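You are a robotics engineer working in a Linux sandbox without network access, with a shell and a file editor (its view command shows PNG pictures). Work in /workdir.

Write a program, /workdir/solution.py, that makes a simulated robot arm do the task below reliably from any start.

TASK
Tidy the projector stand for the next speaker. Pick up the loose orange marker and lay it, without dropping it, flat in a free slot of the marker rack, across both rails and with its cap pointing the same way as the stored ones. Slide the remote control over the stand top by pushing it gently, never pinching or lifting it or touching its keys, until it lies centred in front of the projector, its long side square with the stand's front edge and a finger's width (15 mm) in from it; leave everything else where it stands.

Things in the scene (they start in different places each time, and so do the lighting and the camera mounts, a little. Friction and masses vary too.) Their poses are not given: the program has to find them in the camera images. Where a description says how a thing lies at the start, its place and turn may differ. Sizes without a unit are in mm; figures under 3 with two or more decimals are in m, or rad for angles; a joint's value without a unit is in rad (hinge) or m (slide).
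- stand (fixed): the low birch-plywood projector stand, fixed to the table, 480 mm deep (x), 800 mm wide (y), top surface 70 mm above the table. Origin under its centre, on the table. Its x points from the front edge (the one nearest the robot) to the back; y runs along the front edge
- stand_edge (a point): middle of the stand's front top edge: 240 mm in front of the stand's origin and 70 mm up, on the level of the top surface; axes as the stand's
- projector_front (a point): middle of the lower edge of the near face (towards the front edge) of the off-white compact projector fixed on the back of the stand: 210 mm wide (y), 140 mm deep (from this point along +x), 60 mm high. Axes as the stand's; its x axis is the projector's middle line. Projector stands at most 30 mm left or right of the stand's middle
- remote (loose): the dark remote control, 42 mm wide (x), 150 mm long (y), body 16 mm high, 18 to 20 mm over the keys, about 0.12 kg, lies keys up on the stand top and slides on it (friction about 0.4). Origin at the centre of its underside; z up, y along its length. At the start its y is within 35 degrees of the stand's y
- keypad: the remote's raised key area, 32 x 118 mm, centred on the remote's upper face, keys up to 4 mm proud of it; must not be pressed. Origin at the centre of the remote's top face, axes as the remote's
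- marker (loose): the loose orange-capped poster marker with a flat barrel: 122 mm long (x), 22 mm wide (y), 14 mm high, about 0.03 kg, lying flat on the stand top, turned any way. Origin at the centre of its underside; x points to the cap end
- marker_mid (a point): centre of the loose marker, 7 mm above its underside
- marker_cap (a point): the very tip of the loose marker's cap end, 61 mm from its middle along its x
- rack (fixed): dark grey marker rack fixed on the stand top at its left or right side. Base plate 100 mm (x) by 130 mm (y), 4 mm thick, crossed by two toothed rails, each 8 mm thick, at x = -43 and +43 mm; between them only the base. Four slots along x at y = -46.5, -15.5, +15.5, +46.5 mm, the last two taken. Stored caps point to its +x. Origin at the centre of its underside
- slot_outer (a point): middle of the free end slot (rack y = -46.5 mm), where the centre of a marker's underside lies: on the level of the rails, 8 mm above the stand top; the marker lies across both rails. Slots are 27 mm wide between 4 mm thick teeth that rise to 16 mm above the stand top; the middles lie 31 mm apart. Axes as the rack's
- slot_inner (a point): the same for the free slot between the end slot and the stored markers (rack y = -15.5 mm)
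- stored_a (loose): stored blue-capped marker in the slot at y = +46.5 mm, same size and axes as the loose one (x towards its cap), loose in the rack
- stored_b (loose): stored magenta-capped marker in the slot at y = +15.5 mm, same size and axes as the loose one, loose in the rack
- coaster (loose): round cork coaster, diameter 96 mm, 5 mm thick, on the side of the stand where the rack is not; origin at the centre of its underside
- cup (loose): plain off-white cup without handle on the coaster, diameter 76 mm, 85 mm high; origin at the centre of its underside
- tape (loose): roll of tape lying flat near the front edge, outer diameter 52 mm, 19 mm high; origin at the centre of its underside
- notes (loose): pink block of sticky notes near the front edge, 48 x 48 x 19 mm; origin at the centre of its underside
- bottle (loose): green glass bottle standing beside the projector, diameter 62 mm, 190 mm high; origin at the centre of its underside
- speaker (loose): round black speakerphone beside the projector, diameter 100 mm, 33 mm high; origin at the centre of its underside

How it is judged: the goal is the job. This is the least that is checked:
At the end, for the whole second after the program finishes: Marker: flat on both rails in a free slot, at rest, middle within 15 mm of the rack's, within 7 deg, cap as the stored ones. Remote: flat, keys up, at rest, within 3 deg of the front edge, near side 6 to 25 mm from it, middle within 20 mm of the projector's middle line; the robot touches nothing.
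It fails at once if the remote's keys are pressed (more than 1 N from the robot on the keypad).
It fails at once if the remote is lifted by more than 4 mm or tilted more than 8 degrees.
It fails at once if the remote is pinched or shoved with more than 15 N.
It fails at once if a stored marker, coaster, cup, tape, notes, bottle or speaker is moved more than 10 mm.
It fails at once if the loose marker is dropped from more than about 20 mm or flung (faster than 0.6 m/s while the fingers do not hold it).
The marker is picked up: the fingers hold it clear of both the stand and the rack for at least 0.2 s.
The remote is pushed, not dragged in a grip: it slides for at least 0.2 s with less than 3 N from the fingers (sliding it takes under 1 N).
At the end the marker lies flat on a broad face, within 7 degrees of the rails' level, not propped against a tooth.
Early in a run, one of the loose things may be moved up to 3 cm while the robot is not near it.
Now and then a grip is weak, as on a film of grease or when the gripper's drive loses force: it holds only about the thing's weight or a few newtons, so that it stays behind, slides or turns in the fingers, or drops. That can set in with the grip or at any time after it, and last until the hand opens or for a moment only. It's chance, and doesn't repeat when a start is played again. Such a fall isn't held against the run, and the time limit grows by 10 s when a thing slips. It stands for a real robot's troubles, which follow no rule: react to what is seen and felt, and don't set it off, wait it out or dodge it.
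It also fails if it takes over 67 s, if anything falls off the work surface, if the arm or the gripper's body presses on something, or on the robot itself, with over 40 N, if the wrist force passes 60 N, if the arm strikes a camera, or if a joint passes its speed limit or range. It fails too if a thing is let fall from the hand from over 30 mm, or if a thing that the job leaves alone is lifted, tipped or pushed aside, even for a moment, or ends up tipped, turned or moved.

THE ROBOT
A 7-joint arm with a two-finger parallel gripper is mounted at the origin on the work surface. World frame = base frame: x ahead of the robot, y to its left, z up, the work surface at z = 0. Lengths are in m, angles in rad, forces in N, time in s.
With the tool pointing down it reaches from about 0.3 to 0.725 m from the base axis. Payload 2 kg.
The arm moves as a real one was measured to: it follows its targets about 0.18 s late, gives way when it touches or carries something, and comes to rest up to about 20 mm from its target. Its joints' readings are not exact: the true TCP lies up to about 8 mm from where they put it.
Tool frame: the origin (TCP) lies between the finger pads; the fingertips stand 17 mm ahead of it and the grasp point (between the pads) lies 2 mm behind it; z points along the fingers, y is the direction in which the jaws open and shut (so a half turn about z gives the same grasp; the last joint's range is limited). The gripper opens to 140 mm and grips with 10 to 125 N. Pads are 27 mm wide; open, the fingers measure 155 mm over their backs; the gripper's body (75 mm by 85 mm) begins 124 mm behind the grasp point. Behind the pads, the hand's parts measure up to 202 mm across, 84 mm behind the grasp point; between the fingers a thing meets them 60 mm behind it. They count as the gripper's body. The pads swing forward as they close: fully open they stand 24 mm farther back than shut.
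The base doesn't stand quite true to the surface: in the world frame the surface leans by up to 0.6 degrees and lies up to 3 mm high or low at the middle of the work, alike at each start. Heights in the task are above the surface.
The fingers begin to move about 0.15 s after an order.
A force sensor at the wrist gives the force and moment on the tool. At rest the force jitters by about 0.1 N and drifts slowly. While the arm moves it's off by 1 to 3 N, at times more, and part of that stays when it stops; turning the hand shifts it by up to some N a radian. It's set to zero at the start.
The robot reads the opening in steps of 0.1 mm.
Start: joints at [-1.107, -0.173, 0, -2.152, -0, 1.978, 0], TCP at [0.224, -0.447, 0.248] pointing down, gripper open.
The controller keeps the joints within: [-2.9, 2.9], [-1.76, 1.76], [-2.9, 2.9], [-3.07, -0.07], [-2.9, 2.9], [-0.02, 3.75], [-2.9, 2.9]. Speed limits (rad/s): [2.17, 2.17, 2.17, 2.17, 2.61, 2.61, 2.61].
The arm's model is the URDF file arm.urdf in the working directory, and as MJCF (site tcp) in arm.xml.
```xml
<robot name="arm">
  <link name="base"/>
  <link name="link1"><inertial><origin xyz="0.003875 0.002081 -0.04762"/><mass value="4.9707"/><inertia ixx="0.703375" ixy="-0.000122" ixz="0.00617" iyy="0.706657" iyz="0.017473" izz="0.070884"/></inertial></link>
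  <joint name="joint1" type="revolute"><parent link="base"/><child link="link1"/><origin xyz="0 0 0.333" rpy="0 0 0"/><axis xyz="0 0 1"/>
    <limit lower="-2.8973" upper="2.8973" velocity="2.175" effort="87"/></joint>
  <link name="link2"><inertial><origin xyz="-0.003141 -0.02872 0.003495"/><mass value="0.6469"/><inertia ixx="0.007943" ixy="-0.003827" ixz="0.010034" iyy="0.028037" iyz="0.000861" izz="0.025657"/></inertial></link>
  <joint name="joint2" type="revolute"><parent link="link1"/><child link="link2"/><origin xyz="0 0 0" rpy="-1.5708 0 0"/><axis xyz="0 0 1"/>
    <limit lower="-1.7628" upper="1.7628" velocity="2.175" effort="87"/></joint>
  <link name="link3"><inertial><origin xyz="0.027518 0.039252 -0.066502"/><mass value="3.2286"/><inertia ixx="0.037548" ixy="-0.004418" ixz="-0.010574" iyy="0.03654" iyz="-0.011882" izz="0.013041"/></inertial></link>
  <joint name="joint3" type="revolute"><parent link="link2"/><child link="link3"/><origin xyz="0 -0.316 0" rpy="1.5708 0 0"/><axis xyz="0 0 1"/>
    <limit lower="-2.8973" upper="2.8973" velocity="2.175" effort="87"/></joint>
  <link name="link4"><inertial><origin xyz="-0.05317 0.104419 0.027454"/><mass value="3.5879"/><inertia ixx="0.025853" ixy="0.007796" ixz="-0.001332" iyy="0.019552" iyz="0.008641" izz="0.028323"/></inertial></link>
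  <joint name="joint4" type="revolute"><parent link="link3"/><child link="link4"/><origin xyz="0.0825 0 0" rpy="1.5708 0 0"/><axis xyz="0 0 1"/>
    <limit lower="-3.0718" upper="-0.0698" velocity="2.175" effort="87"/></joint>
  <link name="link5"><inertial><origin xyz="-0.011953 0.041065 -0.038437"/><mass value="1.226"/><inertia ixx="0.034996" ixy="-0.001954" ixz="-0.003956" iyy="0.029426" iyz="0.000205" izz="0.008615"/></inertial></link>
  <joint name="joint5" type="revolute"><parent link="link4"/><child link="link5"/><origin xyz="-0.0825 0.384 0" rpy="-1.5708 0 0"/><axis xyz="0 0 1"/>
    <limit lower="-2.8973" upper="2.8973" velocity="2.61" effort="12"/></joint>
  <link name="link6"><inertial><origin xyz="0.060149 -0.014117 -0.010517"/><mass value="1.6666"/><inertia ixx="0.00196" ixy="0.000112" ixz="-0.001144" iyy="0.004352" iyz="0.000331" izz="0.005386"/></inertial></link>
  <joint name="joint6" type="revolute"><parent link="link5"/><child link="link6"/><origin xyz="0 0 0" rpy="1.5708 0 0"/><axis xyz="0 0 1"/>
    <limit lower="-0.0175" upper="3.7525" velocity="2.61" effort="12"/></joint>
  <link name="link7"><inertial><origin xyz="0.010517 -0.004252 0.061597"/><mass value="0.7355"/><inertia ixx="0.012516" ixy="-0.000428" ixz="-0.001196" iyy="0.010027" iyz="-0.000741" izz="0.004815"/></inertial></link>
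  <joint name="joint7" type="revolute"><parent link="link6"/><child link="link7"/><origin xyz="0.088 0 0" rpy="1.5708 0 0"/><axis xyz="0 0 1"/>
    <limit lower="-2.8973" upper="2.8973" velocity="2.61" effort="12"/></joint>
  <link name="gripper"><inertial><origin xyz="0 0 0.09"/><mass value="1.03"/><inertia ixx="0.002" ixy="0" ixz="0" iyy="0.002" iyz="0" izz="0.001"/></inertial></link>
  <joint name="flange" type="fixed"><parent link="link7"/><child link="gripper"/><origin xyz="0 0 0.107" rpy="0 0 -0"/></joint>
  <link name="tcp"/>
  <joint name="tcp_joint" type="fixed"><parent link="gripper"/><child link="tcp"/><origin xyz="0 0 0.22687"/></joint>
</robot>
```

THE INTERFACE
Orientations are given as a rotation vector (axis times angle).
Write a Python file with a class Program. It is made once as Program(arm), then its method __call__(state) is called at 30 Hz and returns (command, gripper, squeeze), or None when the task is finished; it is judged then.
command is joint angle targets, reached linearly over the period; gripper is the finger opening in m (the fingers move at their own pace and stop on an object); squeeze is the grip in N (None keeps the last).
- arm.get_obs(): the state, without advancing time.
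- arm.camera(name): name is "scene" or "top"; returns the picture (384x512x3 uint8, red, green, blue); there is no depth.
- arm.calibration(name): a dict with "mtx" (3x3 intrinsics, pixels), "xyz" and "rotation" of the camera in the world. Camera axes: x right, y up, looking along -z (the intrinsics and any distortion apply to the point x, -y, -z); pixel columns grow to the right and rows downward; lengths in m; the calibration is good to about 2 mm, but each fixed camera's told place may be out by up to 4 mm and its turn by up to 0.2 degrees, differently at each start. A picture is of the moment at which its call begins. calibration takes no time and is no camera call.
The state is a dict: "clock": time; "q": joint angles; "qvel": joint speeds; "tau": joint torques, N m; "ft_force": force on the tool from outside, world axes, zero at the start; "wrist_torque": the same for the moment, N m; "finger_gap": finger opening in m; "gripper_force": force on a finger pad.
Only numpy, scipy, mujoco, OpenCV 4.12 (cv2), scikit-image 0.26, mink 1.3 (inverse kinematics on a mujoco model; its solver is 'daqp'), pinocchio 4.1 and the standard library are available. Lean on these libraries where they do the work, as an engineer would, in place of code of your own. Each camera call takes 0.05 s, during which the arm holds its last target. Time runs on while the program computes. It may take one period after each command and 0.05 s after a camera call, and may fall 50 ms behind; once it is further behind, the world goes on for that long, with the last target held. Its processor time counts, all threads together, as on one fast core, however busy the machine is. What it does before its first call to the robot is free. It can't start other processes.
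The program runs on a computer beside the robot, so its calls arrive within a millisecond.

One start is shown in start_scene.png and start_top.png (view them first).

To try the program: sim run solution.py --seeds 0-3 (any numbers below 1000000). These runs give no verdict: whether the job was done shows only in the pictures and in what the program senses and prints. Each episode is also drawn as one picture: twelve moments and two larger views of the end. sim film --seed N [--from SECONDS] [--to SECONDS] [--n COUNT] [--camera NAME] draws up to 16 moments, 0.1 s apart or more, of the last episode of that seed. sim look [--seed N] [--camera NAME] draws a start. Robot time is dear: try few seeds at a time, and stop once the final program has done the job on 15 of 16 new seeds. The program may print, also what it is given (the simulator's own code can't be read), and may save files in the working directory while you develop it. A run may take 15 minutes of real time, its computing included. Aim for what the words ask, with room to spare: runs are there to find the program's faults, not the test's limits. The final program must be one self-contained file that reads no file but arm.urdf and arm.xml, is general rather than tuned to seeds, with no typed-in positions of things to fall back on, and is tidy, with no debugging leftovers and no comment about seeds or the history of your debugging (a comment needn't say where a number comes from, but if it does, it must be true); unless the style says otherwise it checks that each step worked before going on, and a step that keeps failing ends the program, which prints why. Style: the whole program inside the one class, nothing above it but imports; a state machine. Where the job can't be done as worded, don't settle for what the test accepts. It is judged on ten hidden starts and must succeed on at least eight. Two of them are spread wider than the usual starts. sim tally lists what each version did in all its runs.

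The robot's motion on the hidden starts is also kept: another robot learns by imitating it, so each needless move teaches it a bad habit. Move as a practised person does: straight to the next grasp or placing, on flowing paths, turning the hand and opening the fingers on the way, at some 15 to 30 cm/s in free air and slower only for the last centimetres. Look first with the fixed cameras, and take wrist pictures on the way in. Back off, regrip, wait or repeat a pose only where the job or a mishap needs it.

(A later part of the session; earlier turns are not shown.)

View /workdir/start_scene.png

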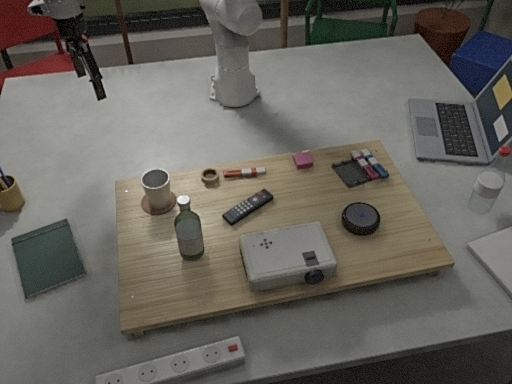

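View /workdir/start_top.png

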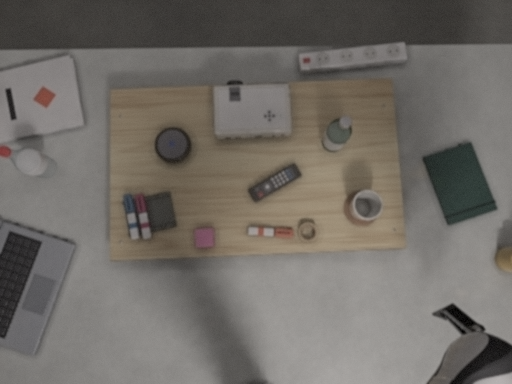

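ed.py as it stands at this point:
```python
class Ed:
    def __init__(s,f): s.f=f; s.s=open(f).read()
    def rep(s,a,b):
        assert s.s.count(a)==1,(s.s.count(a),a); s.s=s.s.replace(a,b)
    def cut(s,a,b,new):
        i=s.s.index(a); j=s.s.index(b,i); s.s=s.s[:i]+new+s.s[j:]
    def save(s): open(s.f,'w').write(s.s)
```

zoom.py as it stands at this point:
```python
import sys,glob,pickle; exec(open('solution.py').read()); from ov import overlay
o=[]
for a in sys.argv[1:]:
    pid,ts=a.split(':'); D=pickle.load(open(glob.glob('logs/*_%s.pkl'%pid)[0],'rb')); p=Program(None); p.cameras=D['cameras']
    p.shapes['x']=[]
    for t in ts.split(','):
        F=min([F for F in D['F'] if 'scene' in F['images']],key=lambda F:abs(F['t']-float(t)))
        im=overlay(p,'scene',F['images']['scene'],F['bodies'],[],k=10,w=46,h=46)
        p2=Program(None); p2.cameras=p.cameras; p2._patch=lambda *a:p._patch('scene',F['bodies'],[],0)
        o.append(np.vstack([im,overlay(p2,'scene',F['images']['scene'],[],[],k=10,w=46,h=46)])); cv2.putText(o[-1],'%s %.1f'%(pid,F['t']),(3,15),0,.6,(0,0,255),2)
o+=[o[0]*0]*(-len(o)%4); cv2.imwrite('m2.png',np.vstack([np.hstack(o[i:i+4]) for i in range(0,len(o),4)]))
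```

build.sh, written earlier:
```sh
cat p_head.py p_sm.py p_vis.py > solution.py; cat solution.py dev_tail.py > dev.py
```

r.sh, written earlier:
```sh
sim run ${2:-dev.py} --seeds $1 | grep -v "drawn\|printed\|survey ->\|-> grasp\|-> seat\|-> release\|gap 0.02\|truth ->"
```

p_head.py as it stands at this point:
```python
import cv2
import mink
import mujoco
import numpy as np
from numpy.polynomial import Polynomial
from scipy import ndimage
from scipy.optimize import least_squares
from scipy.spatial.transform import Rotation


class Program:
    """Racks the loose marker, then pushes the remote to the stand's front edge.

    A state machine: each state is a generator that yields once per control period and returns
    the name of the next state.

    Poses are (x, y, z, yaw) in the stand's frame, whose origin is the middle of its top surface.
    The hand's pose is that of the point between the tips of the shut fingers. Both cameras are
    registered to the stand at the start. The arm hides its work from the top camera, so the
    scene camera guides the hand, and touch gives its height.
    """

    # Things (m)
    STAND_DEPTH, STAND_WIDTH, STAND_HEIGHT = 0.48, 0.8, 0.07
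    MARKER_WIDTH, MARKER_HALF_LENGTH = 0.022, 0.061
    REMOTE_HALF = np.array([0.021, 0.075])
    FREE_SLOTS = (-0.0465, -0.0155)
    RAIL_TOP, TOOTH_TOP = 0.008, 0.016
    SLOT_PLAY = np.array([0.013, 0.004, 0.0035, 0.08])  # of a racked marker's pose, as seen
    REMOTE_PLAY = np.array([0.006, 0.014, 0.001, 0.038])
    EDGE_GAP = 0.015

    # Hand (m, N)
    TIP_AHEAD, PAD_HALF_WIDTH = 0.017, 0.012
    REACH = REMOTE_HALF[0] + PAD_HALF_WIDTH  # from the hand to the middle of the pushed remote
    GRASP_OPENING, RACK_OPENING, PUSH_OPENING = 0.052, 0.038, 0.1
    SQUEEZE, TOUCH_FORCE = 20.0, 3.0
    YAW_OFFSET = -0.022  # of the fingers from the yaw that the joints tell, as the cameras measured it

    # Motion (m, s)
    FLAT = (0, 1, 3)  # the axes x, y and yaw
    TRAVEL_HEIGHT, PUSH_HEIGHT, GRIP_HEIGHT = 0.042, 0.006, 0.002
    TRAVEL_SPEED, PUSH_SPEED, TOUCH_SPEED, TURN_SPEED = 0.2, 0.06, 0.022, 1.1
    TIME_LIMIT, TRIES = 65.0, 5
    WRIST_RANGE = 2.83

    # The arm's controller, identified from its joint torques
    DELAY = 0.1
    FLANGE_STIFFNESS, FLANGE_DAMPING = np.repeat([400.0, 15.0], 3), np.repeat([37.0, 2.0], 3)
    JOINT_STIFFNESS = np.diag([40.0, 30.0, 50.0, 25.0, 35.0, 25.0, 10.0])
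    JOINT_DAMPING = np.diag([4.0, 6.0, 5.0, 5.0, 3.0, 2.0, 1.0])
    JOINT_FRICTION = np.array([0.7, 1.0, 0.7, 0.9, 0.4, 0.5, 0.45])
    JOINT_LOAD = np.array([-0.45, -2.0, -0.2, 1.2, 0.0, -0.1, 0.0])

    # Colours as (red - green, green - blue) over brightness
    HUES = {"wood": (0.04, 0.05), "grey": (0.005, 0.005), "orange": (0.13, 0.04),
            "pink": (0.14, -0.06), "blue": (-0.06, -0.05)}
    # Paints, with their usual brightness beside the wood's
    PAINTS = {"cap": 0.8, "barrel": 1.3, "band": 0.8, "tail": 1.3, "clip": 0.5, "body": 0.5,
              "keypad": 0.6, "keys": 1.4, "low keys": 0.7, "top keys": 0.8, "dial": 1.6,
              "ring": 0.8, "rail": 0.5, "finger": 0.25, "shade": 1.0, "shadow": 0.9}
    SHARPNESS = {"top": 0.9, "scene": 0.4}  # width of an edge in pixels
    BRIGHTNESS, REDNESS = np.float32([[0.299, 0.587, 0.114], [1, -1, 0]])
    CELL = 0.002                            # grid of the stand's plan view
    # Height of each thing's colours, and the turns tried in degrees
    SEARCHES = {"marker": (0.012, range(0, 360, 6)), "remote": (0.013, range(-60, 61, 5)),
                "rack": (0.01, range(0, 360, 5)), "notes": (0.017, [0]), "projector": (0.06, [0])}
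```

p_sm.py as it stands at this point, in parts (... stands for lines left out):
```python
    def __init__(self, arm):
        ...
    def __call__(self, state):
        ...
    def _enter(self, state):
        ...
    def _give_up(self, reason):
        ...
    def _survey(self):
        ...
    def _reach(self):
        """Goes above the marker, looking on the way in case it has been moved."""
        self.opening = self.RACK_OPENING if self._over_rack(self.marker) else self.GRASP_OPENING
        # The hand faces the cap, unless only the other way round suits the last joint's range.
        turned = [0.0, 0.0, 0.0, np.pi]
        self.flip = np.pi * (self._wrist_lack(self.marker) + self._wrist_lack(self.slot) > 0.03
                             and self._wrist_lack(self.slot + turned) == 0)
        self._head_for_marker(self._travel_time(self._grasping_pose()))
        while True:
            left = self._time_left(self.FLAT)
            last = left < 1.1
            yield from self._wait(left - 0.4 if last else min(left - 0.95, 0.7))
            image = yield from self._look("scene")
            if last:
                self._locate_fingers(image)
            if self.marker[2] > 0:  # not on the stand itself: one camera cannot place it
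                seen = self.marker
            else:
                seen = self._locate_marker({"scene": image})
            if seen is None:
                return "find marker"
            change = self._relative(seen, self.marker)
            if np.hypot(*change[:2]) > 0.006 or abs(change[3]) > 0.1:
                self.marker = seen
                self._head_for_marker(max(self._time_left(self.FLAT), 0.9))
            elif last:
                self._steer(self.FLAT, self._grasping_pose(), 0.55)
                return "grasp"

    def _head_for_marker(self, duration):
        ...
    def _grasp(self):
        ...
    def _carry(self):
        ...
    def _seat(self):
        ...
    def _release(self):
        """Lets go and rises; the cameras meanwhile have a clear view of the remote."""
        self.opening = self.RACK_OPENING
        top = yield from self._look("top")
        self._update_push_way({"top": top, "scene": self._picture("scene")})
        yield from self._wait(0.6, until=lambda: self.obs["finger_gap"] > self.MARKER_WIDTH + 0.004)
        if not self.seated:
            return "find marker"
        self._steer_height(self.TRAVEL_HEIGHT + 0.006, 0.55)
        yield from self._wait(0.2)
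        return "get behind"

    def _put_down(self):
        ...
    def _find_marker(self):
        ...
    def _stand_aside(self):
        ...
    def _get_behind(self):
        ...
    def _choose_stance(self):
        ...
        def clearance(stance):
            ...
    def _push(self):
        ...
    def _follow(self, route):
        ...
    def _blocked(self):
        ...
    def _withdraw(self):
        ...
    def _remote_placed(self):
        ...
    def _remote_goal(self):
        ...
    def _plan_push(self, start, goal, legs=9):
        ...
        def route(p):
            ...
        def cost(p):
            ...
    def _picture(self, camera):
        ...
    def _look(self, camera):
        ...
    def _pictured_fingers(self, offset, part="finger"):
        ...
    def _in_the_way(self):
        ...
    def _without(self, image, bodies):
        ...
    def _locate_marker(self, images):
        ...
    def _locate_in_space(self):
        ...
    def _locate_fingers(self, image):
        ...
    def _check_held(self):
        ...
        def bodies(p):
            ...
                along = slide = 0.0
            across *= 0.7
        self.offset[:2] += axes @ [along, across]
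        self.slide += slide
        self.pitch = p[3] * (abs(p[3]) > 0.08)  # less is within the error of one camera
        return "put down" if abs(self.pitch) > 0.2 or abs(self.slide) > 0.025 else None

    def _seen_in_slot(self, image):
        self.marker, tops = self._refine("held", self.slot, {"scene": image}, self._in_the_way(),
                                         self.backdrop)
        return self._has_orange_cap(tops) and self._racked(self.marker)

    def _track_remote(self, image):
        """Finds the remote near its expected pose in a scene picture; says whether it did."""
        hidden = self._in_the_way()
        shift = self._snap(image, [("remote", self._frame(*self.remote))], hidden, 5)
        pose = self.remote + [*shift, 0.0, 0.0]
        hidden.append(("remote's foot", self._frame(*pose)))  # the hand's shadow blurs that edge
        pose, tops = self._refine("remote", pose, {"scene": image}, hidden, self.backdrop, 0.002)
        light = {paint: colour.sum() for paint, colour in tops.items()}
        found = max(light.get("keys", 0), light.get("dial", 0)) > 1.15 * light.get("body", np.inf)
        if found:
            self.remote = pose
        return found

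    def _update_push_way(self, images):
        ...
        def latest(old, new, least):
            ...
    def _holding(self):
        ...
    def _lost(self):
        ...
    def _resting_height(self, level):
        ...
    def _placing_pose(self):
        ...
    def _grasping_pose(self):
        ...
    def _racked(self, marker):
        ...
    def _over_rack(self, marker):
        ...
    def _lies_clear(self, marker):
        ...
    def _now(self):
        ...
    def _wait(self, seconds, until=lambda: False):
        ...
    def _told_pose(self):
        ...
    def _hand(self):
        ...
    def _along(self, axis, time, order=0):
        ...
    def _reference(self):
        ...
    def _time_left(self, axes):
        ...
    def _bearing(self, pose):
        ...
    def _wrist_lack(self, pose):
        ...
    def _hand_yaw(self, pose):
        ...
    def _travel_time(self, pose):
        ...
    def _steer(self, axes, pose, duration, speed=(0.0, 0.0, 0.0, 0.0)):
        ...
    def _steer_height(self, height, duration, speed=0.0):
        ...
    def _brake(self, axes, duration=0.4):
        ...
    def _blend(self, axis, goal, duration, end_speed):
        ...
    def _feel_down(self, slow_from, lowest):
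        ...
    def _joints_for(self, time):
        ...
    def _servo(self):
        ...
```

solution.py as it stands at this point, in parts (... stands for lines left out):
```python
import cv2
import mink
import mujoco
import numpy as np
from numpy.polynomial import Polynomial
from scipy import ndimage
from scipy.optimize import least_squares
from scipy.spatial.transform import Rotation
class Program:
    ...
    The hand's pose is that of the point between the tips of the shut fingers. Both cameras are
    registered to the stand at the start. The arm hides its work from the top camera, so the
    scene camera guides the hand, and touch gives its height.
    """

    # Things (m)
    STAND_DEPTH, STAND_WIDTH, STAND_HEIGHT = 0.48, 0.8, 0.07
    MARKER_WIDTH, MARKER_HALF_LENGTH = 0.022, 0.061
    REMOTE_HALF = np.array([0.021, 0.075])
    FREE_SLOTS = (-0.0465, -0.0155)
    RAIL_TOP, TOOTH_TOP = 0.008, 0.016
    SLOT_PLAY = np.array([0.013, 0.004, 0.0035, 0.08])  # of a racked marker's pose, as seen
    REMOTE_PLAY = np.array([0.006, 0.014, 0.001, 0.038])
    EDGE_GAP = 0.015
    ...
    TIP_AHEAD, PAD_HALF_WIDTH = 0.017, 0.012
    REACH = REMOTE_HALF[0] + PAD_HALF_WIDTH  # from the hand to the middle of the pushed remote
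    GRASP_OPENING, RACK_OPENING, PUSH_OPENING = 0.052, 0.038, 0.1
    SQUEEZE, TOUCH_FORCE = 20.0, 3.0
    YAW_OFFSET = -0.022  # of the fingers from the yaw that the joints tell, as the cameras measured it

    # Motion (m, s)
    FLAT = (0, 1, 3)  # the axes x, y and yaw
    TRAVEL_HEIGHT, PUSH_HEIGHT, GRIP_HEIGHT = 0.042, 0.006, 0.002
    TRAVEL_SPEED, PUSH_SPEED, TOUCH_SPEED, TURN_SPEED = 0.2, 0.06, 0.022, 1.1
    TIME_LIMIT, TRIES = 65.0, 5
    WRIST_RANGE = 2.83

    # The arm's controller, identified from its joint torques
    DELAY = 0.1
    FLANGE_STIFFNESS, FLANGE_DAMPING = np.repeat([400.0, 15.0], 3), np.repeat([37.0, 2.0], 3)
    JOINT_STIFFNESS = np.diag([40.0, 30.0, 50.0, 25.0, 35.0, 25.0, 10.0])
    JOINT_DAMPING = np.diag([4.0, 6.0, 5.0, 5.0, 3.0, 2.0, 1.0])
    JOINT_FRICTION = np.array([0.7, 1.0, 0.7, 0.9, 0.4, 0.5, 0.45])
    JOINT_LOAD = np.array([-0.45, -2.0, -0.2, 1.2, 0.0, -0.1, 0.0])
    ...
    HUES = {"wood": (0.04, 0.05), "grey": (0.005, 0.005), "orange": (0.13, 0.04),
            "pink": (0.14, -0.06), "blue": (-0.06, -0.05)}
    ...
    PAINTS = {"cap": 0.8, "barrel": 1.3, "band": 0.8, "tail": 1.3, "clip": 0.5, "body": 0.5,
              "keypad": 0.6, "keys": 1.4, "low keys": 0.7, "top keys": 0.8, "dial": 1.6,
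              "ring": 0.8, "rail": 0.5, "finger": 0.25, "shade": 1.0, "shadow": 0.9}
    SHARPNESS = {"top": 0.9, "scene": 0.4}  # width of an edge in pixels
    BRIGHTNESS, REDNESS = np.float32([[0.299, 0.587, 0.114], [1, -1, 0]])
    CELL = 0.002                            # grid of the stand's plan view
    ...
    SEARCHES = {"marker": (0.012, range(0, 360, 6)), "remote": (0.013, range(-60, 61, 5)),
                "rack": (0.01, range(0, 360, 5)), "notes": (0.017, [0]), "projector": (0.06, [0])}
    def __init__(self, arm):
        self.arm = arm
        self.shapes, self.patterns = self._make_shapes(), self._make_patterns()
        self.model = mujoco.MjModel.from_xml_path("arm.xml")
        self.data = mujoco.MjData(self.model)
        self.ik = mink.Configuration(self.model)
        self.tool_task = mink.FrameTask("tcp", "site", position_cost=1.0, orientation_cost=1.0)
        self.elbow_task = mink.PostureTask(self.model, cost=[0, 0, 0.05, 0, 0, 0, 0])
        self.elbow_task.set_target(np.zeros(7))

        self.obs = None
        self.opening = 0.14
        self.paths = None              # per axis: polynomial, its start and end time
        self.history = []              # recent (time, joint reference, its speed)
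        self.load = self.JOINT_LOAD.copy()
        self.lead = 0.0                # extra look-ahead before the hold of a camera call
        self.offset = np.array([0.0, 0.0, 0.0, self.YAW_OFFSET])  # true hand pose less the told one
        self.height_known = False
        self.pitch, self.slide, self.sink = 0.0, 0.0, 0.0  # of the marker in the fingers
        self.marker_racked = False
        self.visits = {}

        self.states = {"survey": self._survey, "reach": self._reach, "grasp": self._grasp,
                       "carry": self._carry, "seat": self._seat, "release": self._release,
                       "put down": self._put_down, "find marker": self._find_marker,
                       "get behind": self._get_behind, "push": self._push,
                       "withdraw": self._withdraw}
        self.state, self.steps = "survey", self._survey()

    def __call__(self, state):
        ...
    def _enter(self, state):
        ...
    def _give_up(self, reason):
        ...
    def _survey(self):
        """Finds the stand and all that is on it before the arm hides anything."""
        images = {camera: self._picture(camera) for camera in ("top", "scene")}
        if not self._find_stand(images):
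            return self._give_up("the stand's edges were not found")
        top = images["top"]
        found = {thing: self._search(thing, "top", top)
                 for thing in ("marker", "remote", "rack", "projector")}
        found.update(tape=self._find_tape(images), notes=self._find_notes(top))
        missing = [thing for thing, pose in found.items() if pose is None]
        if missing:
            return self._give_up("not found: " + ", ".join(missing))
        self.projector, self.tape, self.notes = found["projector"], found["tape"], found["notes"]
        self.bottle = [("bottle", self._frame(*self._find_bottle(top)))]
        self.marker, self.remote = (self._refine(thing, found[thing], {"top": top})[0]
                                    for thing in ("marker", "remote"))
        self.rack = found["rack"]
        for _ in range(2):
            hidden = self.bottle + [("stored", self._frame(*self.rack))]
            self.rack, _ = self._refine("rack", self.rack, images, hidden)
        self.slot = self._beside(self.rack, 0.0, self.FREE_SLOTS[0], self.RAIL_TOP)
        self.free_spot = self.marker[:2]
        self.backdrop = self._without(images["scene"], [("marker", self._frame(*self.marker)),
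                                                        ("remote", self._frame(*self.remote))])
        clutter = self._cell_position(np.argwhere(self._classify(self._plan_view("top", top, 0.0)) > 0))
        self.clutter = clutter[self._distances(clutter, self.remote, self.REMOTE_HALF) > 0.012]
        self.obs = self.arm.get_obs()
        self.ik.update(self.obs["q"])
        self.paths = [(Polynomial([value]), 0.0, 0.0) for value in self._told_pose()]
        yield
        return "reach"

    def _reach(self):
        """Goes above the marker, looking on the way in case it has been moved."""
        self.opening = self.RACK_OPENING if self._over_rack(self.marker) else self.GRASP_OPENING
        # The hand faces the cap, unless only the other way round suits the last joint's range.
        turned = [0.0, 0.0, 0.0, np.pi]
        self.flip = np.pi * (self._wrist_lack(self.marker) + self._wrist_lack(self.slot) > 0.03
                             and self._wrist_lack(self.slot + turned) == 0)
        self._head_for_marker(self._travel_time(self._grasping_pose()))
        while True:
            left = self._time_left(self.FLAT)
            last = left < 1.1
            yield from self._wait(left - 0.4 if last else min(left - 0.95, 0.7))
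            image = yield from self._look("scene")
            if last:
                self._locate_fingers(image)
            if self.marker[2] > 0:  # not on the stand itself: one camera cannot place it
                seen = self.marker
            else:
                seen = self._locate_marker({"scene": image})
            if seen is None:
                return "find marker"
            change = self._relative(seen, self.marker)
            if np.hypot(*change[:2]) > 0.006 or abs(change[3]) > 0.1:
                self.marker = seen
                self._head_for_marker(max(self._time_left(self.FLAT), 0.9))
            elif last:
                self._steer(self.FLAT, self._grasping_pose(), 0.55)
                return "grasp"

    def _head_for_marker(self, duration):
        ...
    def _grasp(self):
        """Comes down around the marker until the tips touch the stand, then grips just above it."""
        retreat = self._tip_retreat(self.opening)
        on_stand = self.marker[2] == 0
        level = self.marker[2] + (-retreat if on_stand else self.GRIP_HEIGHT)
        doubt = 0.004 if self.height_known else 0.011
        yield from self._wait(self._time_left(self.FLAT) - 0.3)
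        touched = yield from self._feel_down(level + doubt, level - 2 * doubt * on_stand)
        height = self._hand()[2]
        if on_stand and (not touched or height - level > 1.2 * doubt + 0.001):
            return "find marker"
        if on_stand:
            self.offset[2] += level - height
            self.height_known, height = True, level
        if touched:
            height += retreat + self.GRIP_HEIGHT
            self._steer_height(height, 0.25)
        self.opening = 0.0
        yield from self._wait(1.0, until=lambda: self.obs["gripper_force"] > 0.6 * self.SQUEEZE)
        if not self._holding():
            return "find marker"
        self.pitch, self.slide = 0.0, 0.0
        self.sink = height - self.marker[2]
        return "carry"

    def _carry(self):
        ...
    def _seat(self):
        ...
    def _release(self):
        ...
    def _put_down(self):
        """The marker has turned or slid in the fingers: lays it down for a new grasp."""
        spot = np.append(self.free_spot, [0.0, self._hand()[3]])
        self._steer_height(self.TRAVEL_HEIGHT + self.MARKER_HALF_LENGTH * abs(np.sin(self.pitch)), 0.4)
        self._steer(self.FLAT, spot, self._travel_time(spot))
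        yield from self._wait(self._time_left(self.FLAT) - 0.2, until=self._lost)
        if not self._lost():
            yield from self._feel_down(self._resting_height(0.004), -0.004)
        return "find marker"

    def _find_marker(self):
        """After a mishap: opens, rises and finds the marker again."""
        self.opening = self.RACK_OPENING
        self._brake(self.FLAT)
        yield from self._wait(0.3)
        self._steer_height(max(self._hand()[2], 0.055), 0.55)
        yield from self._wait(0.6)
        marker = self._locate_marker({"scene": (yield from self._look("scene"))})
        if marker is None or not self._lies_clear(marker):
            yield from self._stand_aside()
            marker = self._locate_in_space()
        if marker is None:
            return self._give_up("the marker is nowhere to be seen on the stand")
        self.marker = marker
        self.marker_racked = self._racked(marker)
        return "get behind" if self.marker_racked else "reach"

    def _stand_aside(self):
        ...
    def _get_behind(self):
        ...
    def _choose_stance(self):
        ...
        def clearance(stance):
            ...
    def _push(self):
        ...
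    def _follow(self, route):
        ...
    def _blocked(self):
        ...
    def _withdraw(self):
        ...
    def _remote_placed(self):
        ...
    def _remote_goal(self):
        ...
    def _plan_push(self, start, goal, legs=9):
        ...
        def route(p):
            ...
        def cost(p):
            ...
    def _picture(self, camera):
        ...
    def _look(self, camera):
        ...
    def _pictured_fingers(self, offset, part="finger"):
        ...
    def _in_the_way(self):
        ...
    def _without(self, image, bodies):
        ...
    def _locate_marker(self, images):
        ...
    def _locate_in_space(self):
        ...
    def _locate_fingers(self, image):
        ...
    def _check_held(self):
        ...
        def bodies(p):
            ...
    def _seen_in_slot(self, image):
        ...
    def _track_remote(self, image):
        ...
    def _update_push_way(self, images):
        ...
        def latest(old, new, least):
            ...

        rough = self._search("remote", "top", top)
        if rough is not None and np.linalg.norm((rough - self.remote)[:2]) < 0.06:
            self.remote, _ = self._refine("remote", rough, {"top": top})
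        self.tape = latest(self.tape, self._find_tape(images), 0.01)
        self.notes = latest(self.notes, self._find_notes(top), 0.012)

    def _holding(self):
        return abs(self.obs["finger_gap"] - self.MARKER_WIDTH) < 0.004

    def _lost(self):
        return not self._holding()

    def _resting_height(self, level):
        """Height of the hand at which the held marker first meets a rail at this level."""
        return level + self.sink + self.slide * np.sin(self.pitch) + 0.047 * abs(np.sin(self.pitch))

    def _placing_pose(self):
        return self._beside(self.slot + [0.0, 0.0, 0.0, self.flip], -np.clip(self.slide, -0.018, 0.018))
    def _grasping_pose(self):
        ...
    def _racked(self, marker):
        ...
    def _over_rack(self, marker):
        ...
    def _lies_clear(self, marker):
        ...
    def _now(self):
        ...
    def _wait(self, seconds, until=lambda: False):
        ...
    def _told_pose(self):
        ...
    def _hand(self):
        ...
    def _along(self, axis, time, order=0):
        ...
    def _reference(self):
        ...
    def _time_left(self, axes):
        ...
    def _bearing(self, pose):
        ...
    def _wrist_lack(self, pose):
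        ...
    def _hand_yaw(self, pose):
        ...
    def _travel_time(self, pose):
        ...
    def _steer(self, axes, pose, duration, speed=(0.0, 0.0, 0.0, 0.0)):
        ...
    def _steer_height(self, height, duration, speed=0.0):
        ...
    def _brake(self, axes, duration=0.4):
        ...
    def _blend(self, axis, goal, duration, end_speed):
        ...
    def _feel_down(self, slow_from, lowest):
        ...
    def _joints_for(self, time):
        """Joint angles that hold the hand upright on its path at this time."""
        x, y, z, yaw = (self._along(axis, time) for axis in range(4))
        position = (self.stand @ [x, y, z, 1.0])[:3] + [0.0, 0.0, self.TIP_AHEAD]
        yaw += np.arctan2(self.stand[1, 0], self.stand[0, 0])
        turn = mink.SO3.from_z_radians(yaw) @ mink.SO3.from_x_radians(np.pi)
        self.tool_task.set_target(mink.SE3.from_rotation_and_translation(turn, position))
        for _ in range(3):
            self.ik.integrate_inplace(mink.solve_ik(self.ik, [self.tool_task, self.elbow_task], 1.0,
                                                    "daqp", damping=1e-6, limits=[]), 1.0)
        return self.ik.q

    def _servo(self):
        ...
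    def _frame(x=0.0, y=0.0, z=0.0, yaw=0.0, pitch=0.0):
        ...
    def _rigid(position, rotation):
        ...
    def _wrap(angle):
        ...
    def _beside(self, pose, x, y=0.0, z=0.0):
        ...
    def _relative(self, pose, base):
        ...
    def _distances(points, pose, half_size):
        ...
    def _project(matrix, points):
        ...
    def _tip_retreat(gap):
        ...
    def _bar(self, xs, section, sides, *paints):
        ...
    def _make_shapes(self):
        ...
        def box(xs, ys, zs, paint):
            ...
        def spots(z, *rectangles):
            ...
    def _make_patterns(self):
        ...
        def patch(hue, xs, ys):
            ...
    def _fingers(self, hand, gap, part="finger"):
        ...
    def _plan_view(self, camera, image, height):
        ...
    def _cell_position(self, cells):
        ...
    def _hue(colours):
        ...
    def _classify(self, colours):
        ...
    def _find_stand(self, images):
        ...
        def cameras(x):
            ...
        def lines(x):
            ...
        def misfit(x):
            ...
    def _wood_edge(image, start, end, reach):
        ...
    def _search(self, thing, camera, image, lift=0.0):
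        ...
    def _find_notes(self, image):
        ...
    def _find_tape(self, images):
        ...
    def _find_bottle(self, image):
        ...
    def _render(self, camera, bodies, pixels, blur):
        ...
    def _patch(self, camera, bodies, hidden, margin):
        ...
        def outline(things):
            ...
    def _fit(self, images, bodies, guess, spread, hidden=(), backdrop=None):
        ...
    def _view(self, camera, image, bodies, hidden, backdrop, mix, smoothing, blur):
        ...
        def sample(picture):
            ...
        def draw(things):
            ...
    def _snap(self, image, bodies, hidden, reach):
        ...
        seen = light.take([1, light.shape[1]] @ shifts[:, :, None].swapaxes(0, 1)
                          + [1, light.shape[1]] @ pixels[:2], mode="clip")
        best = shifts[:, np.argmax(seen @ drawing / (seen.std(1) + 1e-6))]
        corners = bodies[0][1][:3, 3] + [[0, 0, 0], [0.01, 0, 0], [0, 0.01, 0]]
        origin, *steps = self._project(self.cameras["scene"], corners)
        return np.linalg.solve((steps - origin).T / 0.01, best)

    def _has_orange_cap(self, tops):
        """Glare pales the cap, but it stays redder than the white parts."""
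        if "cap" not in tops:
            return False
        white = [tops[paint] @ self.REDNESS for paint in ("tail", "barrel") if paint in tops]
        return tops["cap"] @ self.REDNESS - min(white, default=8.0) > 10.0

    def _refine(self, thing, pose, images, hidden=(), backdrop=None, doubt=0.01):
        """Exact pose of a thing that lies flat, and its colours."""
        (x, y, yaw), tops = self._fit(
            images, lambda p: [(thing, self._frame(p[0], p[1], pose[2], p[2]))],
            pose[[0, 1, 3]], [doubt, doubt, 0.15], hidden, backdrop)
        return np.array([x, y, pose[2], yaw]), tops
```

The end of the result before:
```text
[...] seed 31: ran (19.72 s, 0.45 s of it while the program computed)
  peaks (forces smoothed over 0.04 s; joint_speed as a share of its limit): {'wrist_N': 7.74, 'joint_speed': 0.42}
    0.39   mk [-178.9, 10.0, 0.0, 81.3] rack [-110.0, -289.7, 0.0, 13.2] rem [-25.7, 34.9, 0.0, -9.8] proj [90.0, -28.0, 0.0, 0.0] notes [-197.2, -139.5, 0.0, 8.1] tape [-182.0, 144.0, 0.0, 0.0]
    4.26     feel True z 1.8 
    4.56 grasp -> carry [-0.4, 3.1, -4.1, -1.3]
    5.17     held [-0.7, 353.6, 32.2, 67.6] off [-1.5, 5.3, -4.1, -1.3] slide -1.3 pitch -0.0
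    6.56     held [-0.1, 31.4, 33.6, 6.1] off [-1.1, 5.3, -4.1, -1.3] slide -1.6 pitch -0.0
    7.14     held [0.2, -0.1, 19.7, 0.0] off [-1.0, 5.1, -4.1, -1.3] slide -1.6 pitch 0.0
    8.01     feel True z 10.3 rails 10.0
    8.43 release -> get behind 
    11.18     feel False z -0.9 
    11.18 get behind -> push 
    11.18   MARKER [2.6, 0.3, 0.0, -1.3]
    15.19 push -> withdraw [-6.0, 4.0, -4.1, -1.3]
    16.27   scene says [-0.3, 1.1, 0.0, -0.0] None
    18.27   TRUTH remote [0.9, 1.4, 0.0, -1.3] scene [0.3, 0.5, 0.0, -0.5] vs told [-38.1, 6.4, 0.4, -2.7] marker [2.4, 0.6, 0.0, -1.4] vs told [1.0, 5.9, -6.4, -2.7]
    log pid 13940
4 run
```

```bash
cd /workdir && cat > e3.py <<'E'
from ed import Ed
e=Ed('p_head.py')
e.rep("    YAW_OFFSET = -0.022  # of the fingers from the yaw that the joints tell, as the cameras measured it","    YAW_OFFSET = -0.03  # mean measured turn of the fingers from the yaw that the joints tell")
e.save()
e=Ed('p_sm.py')
e.rep('''        self.opening = self.RACK_OPENING
        top = yield''','''        self.opening = self.RACK_OPENING
        self.marker = np.append(self.slot[:3], self._hand()[3] - self.flip)
        top = yield''')
e.cut("    def _seen_in_slot","    def _track_remote",'''    def _seen_in_slot(self, image):
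        """Whether the marker lies in its slot; its turn there tells how the fingers were turned."""
        released = self.marker
        self.marker, tops = self._refine("held", self.slot, {"scene": image}, self._in_the_way(),
                                         self.backdrop)
        racked = self._has_orange_cap(tops) and self._racked(self.marker)
        if racked:
            self.offset[3] += 0.5 * np.clip(self._relative(self.marker, released)[3], -0.025, 0.025)
        return racked

''')
e.save()
E
python e3.py; sh build.sh; cat > inj.py <<'E'

Dev=Program
class Program(Dev):
    t0=None; done=False
    def _survey(s):
        r=yield from super()._survey()
        if 'moved' in MODE: s.marker=s.marker+[.021,-.021,0,.3]; s.remote=s.remote+[-.015,.025,0,.1]
        return r
    def _check_held(s):
        r=yield from super()._check_held()
        if 'down' in MODE and not s.done and abs(s._hand()[1])>.15: s.done=True; return 'put down'
        return r
    def __call__(s,st):
        r=super().__call__(st)
        if r is None: return r
        if s.t0 is None and s.state in('carry','seat'):
            h=s._hand()
            if ('lift' in MODE) or ('mid' in MODE and abs(h[1])>.09) or ('rack' in MODE and abs(h[1]-s.slot[1])<.07): s.t0=s._now(); s.say('INJECT')
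        if s.t0 is not None and s._now()<s.t0+.2: return r[0],.027,r[2]
        return r
E
mk(){ (cat dev.py inj.py; echo "MODE='$2'; TRUTH=False") > $1; }; mk i1.py "lift moved"; mk i2.py mid; mk i3.py rack; mk i4.py down
(sh r.sh 32 i1.py > o1 &  sh r.sh 33 i2.py > o2 & sh r.sh 34 i3.py > o3 & sh r.sh 35 i4.py > o4; wait); cat o1 o2 o3 o4
```

```text
seed 32: ran (24.25 s, 0.17 s of it while the program computed)
  peaks (forces smoothed over 0.04 s; joint_speed as a share of its limit): {'wrist_N': 8.0, 'joint_speed': 0.64}
    0.30   mk [-157.3, 18.0, 0.0, -78.0] rack [-113.5, 295.0, 0.0, 1.3] rem [-49.1, -4.8, 0.0, 36.5] proj [88.0, 28.0, 0.0, 0.0] notes [-189.3, 138.2, 0.0, 14.0] tape [-174.0, -140.0, 0.0, 0.0]
    1.08     retarget [-179.6, 38.5, 0.0, -94.2]
    4.33     feel True z 1.5 
    4.63 grasp -> carry [-8.3, 5.0, -3.7, -1.7]
    4.63 INJECT
    4.83 carry -> find marker 
    5.82 find marker -> reach 
    5.82   marker [-181.4, 38.8, 0.0, -96.6]
    5.82     retarget [-181.4, 38.8, 0.0, -96.6]
    7.40     feel True z -2.2 
    7.70 grasp -> carry [-10.5, 6.3, -3.7, -1.7]
    8.32     held [-75.0, -205.8, 32.2, -96.4] off [-11.5, 5.1, -3.7, -1.7] slide -1.5 pitch -0.0
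    9.17     held [-16.1, -44.4, 33.9, -19.2] off [-11.8, 1.9, -3.7, -1.7] slide -2.5 pitch 0.0
    9.75     held [0.1, 0.6, 19.7, -0.1] off [-11.8, 2.4, -3.7, -1.7] slide -2.5 pitch -0.0
    10.62     feel True z 10.1 rails 10.0
    10.75     MOVED [-2.7, -28.9, 0.0, -5.9] [0.0, 0.0, 0.0, 0.0] [0.0, 0.0, 0.0, 0.0]
    11.02 release -> get behind 
    12.27 get behind -> find marker 
    12.27   MARKER [2.1, -0.1, 0.0, -2.4]
    15.25 find marker -> get behind 
    15.25   marker [-110.1, 248.4, 7.5, 1.7]
    17.88     feel False z -1.3 
    17.88 get behind -> push 
    17.88   MARKER [2.4, -0.1, -0.5, 0.3]
    21.87 push -> withdraw [-10.2, 1.9, -3.7, -1.7]
    22.95 withdraw -> None 
    22.95   REMOTE [0.5, -4.3, 0.0, -0.3]
    log pid 23787
1 run
seed 33: ran (22.82 s, 0.29 s of it while the program computed)
  peaks (forces smoothed over 0.04 s; joint_speed as a share of its limit): {'wrist_N': 7.85, 'joint_speed': 0.56}
    0.33   mk [-178.4, -28.8, 0.0, 99.1] rack [-122.2, -287.3, 0.0, -13.2] rem [-32.5, 25.0, 0.0, -28.8] proj [88.0, -8.0, 0.0, 0.0] notes [-174.0, 144.0, 0.0, 0.0] tape [-194.0, -142.0, 0.0, 0.0]
    4.33     feel True z 0.8 
    4.62 grasp -> carry [-9.3, 3.3, -3.1, -1.7]
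    5.24     held [-112.5, 281.6, 32.2, 111.4] off [-10.0, 3.0, -3.1, -1.7] slide 0.4 pitch 0.0
    5.61 INJECT
    5.81 carry -> find marker 
    8.39 find marker -> reach 
    8.39   marker [-138.2, -182.1, 0.0, 33.3]
    8.39     retarget [-138.2, -182.1, 0.0, 33.3]
    10.61     feel True z -1.8 
    10.91 grasp -> carry [-8.2, 5.9, -3.5, -1.7]
    11.53     held [-38.2, 138.1, 32.2, 44.3] off [-6.7, 5.3, -3.5, -1.7] slide -2.3 pitch -0.0
    11.88     held [-18.7, 69.0, 34.2, 21.3] off [-6.5, 6.7, -3.5, -1.7] slide -2.2 pitch 0.0
    12.46     held [-0.2, -0.4, 19.9, 0.1] off [-6.5, 6.6, -3.5, -1.7] slide -2.2 pitch 0.0
    13.39     feel True z 9.1 rails 10.0
    13.81 release -> get behind 
    16.46     feel False z -1.0 
    16.46 get behind -> push 
    16.46   MARKER [3.3, -0.8, 0.0, -0.5]
    20.44 push -> withdraw [-7.4, 6.3, -3.5, -2.0]
    21.52 withdraw -> None 
    21.52   REMOTE [-0.2, 1.2, 0.0, 0.5]
    log pid 23791
1 run
seed 34: ran (30.5 s, 0.28 s of it while the program computed)
  peaks (forces smoothed over 0.04 s; joint_speed as a share of its limit): {'wrist_N': 6.82, 'joint_speed': 0.41}
    0.31   mk [-171.7, -13.4, 0.0, -8.7] rack [-106.7, 284.6, 0.0, 5.1] rem [-45.8, -55.5, 0.0, 2.5] proj [86.0, 16.0, 0.0, 0.0] notes [-197.0, 144.0, 0.0, 0.0] tape [-188.0, -144.0, 0.0, 0.0]
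    4.11     feel True z 2.7 
    4.41 grasp -> carry [1.6, -0.3, -4.9, -1.7]
    5.03     held [-93.4, -238.8, 32.2, -13.5] off [-4.7, 1.1, -4.9, -1.7] slide 2.8 pitch 0.0
    5.79 INJECT
    5.94     held [-14.9, -42.7, 33.7, -2.3] off [-5.1, -0.9, -4.9, -1.7] slide 4.6 pitch 0.0
    6.01 seat -> find marker 
    8.66 find marker -> reach 
    8.66   marker [-107.6, 239.9, 15.5, 4.7]
    8.66     retarget [-107.6, 239.9, 15.5, 4.7]
    10.88     feel False z 21.5 
    11.14 grasp -> find marker [-6.1, -0.4, -4.9, -1.7]
    11.14   gap 0.012665 sink 2.0 flip 0.0
    13.76 find marker -> reach 
    13.76   marker [-107.3, 237.1, 15.7, 3.7]
    13.76     retarget [-107.3, 237.1, 15.7, 3.7]
    15.99     feel False z 21.8 
    16.26 grasp -> find marker [-6.4, -0.1, -4.9, -1.7]
    16.26   gap 0.012665 sink 2.0 flip 0.0
    18.88 find marker -> reach 
    18.88   marker [-107.9, 233.9, 15.0, 2.9]
    18.88     retarget [-107.9, 233.9, 15.0, 2.9]
    21.11     feel False z 21.0 
    21.38 grasp -> find marker [-6.2, -0.3, -4.9, -1.7]
    21.38   gap 0.012665 sink 2.0 flip 0.0
    24.02 find marker -> reach 
    24.02   marker [-107.2, 231.0, 14.6, 2.4]
    24.02     retarget [-107.2, 231.0, 14.6, 2.4]
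    26.26     feel False z 20.6 
    26.52 grasp -> find marker [-6.6, -0.2, -4.9, -1.7]
    26.52   gap 0.012813999999999999 sink 2.0 flip 0.0
    29.14 find marker -> reach 
    29.14   marker [-107.2, 229.5, 14.5, 2.8]
    Stopped in state 'find marker': 'reach' has been tried 5 times without success.
    log pid 23790
1 run
seed 35: ran (23.59 s, 0.29 s of it while the program computed)
  peaks (forces smoothed over 0.04 s; joint_speed as a share of its limit): {'wrist_N': 6.91, 'joint_speed': 0.41}
    0.38   mk [-177.7, -28.2, 0.0, -17.9] rack [-100.0, 285.9, 0.0, -9.6] rem [-33.9, 3.6, 0.0, -20.9] proj [82.0, -30.0, 0.0, 0.0] notes [-188.7, -143.3, 0.0, 11.3] tape [-198.0, 142.0, 0.0, 0.0]
    4.28     feel True z 0.7 
    4.58 grasp -> carry [-1.5, 1.3, -2.9, -1.7]
    5.19     held [-25.6, -273.1, 32.1, -8.1] off [-3.1, 1.5, -2.9, -1.7] slide -0.1 pitch -0.0
    6.17     held [-4.8, -46.2, 33.7, -1.3] off [-5.8, 0.2, -2.9, -1.7] slide 1.7 pitch -0.0
    6.17 carry -> put down 
    8.57     feel True z 0.9 
    8.57 put down -> find marker 
    9.56 find marker -> reach 
    9.56   marker [-177.0, -26.9, 0.0, -11.0]
    9.56     retarget [-177.0, -26.9, 0.0, -11.0]
    11.14     feel True z -2.2 
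    11.44 grasp -> carry [-5.1, 1.5, -3.0, -1.7]
    12.06     held [-22.1, -271.8, 32.2, -1.5] off [-3.8, 1.1, -3.0, -1.7] slide 0.0 pitch -0.0
    13.04     held [-4.0, -44.3, 33.7, -0.3] off [-6.3, 0.4, -3.0, -1.7] slide 1.4 pitch -0.0
    13.62     held [0.1, -0.5, 19.6, 0.0] off [-6.3, 0.0, -3.0, -1.7] slide 1.4 pitch 0.0
    14.53     feel True z 9.8 rails 10.0
    14.93 release -> get behind 
    17.18     feel False z -0.9 
    17.18 get behind -> push 
    17.18   MARKER [1.4, 0.6, 0.0, 0.2]
    21.16 push -> withdraw [-8.1, -0.4, -3.0, -1.6]
    22.24 withdraw -> None 
    22.24   REMOTE [-1.1, 2.2, 0.0, -0.9]
    log pid 23797
1 run
```

```bash
cd /workdir && python - <<'E'
import glob,pickle,numpy as np
D=pickle.load(open(glob.glob('logs/*_23787.pkl')[0],'rb'))
for F in D['F']:
    if F['state']=='get behind': print(F['t'],{k:v.round() for k,v in F['tops'].items()})
E
python zoom.py 23787:12.2,15.2 23790:8.6,13.7
```

View /workdir/m2.png

```text
12.2667 {'barrel': array([172., 161., 158.], dtype=float32), 'band': array([146., 115., 107.], dtype=float32), 'tail': array([172., 161., 154.], dtype=float32)}
```

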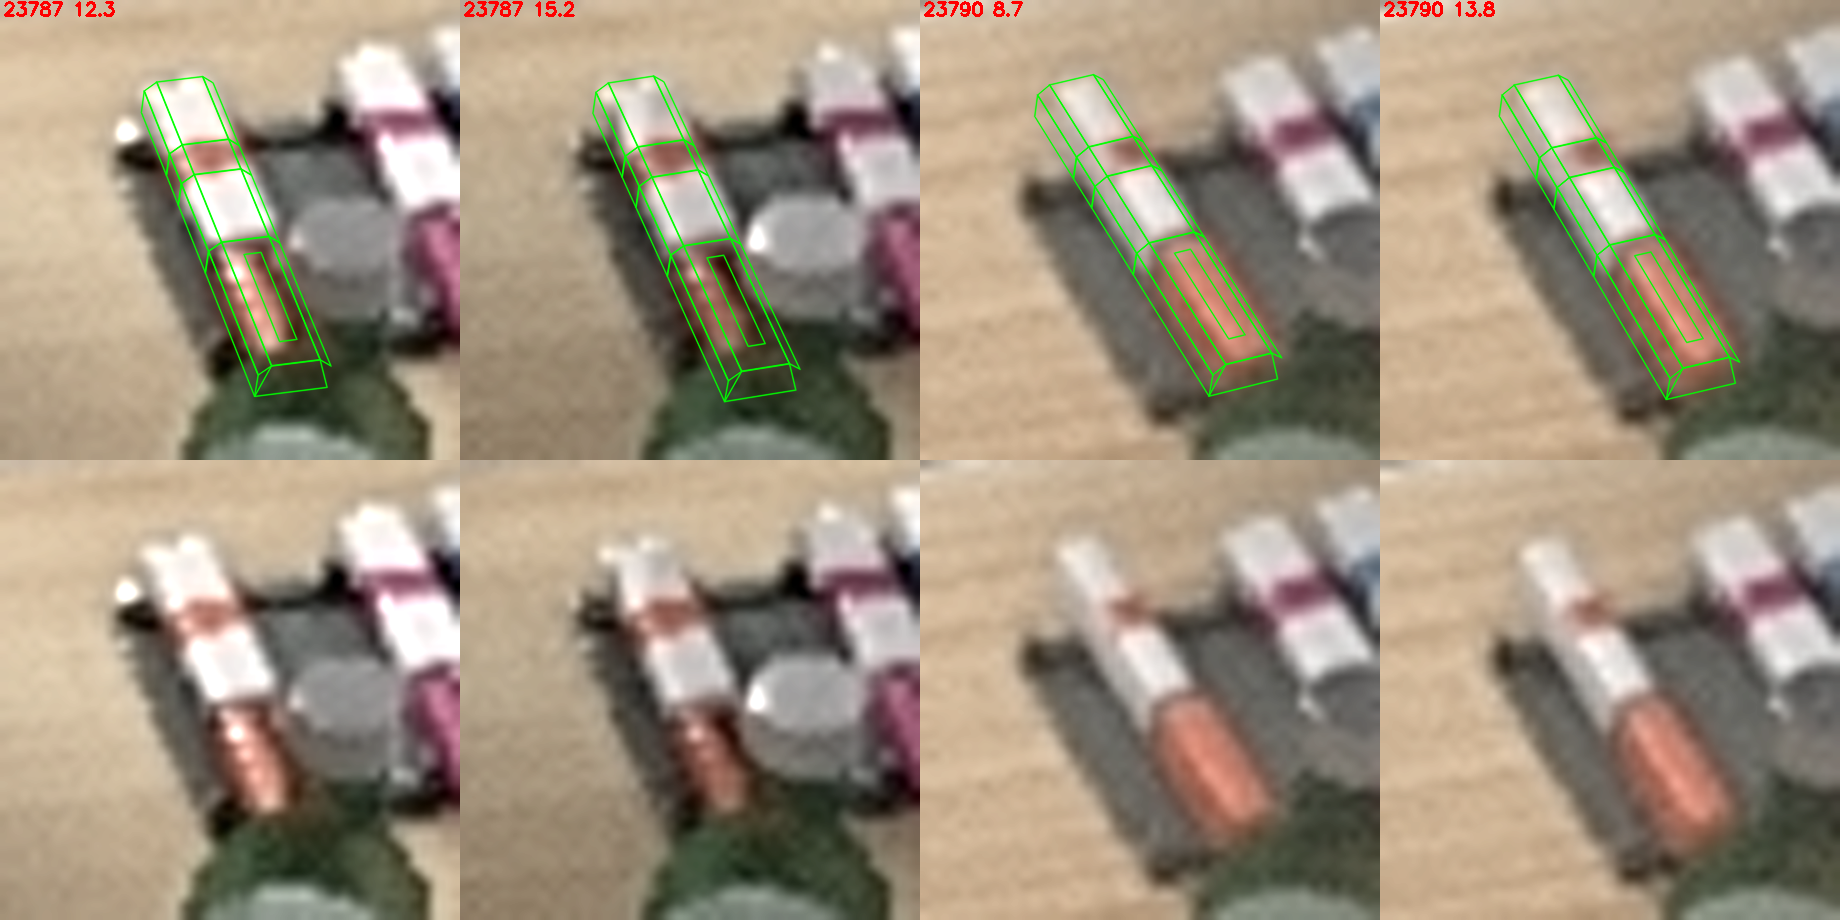

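```bash
cd /workdir && cat > e4.py <<'E'
from ed import Ed
e=Ed('p_vis.py')
e.cut('    def _has_orange_cap','    def _refine','''    def _has_stripes(self, tops):
        """Glare pales the marker's cap and band, but they stay redder than its white parts."""
        orange, white = ([tops[paint] @ self.REDNESS for paint in paints if paint in tops]
                         for paints in (("cap", "band"), ("tail", "barrel")))
        return max(orange, default=0.0) - min(white, default=8.0) > 10.0

''')
e.save()
e=Ed('p_head.py')
e.rep("MARKER_WIDTH, MARKER_HALF_LENGTH = 0.022, 0.061","MARKER_WIDTH, MARKER_HEIGHT, MARKER_HALF_LENGTH = 0.022, 0.014, 0.061")
e.rep("    FLAT = (0, 1, 3)  # the axes x, y and yaw\n","    FLAT, ROLL = (0, 1, 3), 4  # axes of the hand's path, which are x, y, z, yaw and roll\n")
e.save()
e=Ed('p_sm.py')
e.s=e.s.replace('_has_orange_cap','_has_stripes')
e.rep('''"put down": self._put_down, "find marker": self._find_marker,
''','''"put down": self._put_down, "tip over": self._tip_over,
                       "find marker": self._find_marker,
''')
e.rep("self.free_spot = self.marker[:2]","self.free_spot = np.append(self.marker[:3], self._wrap(2 * self.marker[3]) / 2)")
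e.rep("for value in self._told_pose()]","for value in (*self._told_pose(), 0.0)]")
e.rep("self.opening = self.RACK_OPENING if self._over_rack(self.marker) else self.GRASP_OPENING","self.opening = self.NARROW_OPENING if self.height_known else self.GRASP_OPENING")
e.rep('''        self.opening = 0.0
        yield from self._wait(1.0, until=lambda: self.obs["gripper_force"] > 0.6 * self.SQUEEZE)
        if not self._holding():
            return "find marker"
        self.pitch, self.slide = 0.0, 0.0
        self.sink = height - self.marker[2]
        return "carry"
''','''        yield from self._close()
        self.pitch, self.slide = 0.0, 0.0
        self.sink = height - self.marker[2]
        if self._holding(self.MARKER_HEIGHT):
            return "tip over"
        return "carry" if self._holding(self.MARKER_WIDTH) else "find marker"

    def _close(self):
        self.opening = 0.0
        yield from self._wait(1.0, until=lambda: self.obs["gripper_force"] > 0.6 * self.SQUEEZE)
''')
e.cut("    def _holding(self)","    def _resting_height",'''    def _holding(self, width):
        return abs(self.obs["finger_gap"] - width) < 0.004

    def _lost(self):
        return not self._holding(self.MARKER_WIDTH)

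''')
e.rep('''        spot = np.append(self.free_spot, [0.0, self._hand()[3]])
''','')
e.rep('''        self._steer(self.FLAT, spot, self._travel_time(spot))
''','''        self._steer(self.FLAT, self.free_spot, self._travel_time(self.free_spot))
''')
e.rep('''    def _find_marker(self):''','''    def _tip_over(self):
        """The marker has fallen on its narrow side: sets it down aslant, so that it falls flat."""
        slant, grip = 0.72, 0.012
        underside = max(self.marker[2] - (self.MARKER_WIDTH - self.MARKER_HEIGHT), 0.0)
        if self._reference()[2] - underside < 0.008:  # a finger would meet the stand first
            self.opening = self.MARKER_HEIGHT + 0.01
            yield from self._wait(0.3)
            self._steer_height(underside + grip, 0.3)
            yield from self._wait(0.3)
            yield from self._close()
        self._steer_height(self.TRAVEL_HEIGHT + underside + grip, 0.55)
        yield from self._wait(0.3)
        duration = max(self._travel_time(self.free_spot), 1.3)
        self._steer(self.FLAT, self.free_spot, duration)
        # The hand leans away from the bottle and from the arm's base.
        left = self._frame(*self.free_spot)[:2, 1]
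        side = np.copysign(1.0, left @ [1.0, -np.sign(self.bottle[0][1][1, 3])])
        self._blend(self.ROLL, -side * slant, duration, 0.0)
        yield from self._wait(duration - 0.2)
        yield from self._feel_down(grip + 0.006, grip - 0.002)
        self.opening = self.MARKER_HEIGHT + 0.005
        yield from self._wait(0.3)
        self._steer(self.FLAT, self._beside(self.free_spot, 0.0, side * 0.025), 0.7)
        self._steer_height(0.055, 0.8)
        yield from self._wait(0.35)
        self._blend(self.ROLL, 0.0, 1.1, 0.0)
        yield from self._wait(0.3)
        return "find marker"

    def _find_marker(self):''')
e.rep('''        """Joint angles that hold the hand upright on its path at this time."""
        x, y, z, yaw = (self._along(axis, time) for axis in range(4))
        position = (self.stand @ [x, y, z, 1.0])[:3] + [0.0, 0.0, self.TIP_AHEAD]
        yaw += np.arctan2(self.stand[1, 0], self.stand[0, 0])
        turn = mink.SO3.from_z_radians(yaw) @ mink.SO3.from_x_radians(np.pi)
''','''        """Joint angles that hold the hand on its path at this time."""
        x, y, z, yaw, roll = (self._along(axis, time) for axis in range(5))
        yaw += np.arctan2(self.stand[1, 0], self.stand[0, 0])
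        turn = mink.SO3.from_z_radians(yaw) @ mink.SO3.from_x_radians(np.pi + roll)
        position = (self.stand @ [x, y, z, 1.0])[:3] - self.TIP_AHEAD * turn.as_matrix()[:, 2]
''')
e.s=e.s.replace('RACK_OPENING','NARROW_OPENING')
e.save()
e=Ed('p_head.py'); e.s=e.s.replace('RACK_OPENING','NARROW_OPENING'); e.save()
E
python e4.py; sh build.sh; cat > tr.py <<'E'
exec(open('solution.py').read()); import pickle,glob
np.set_printoptions(suppress=True,precision=2,linewidth=200)
D=pickle.load(open(glob.glob('logs/*_23790.pkl')[0],'rb')); print(D['stand'][:3,3])
for b in(1,-1):
 for yaw in(-1.5,-.8,0,.8,1.5):
  p=Program(None); p.stand=D['stand']; p.ik.update(np.array([0,0,0,-2.2,0,2.2,0.]))
  left=p._frame(yaw=yaw)[:2,1]; side=np.copysign(1,left@[1,-b]); Q=[]
  for r in np.linspace(0,.72,9):
    p.paths=[(Polynomial([v]),0,0) for v in(-.18,0,.013,yaw,-side*r)]
    for k in range(5): q=p._joints_for(0)
    Q.append(q.copy())
  p.data.qpos[:]=q; mujoco.mj_kinematics(p.model,p.data); inv=np.linalg.inv(p.stand)
  print(b,yaw,q,'peak speed',np.abs(np.diff(Q,axis=0)).max()*8*1.875/1.1,(inv@np.r_[p.data.body('link7').xpos,1])[:3],(inv@np.r_[p.data.body('link6').xpos,1])[:3])
E
python tr.py
```

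```text
[0.65 0.02 0.07]
1 -1.5 [ 0.06  0.69  0.   -1.41 -0.03  1.38  1.53] peak speed 2.1693469525227904 [0.05 0.02 0.27] [-0.01  0.01  0.33]
1 -0.8 [ 0.28  0.54 -0.   -1.68 -0.34  1.57  1.16] peak speed 1.5183134343958782 [-0.01  0.16  0.27] [-0.08  0.14  0.33]
1 0 [-0.38  0.2   0.   -2.24  0.72  1.99 -0.87] peak speed 1.9641828956220784 [-0.18 -0.23  0.28] [-0.23 -0.18  0.32]
1 0.8 [-0.22  0.54  0.   -1.68  0.34  1.57 -1.16] peak speed 1.5200196899277842 [-0.01 -0.16  0.27] [-0.08 -0.15  0.33]
1 1.5 [ 0.01  0.69 -0.   -1.41  0.03  1.38 -1.53] peak speed 2.169636285423758 [ 0.05 -0.02  0.27] [-0.01 -0.02  0.33]
-1 -1.5 [ 0.06  0.69  0.   -1.41 -0.03  1.38  1.53] peak speed 2.1693469525227904 [0.05 0.02 0.27] [-0.01  0.01  0.33]
-1 -0.8 [ 0.28  0.54 -0.   -1.68 -0.34  1.57  1.16] peak speed 1.5183134343958782 [-0.01  0.16  0.27] [-0.08  0.14  0.33]
-1 0 [ 0.44  0.2  -0.   -2.24 -0.72  1.99  0.87] peak speed 1.9645985059861075 [-0.18  0.23  0.28] [-0.23  0.18  0.32]
-1 0.8 [-0.22  0.54  0.   -1.68  0.34  1.57 -1.16] peak speed 1.5200196899277842 [-0.01 -0.16  0.27] [-0.08 -0.15  0.33]
-1 1.5 [ 0.01  0.69 -0.   -1.41  0.03  1.38 -1.53] peak speed 2.169636285423758 [ 0.05 -0.02  0.27] [-0.01 -0.02  0.33]
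```

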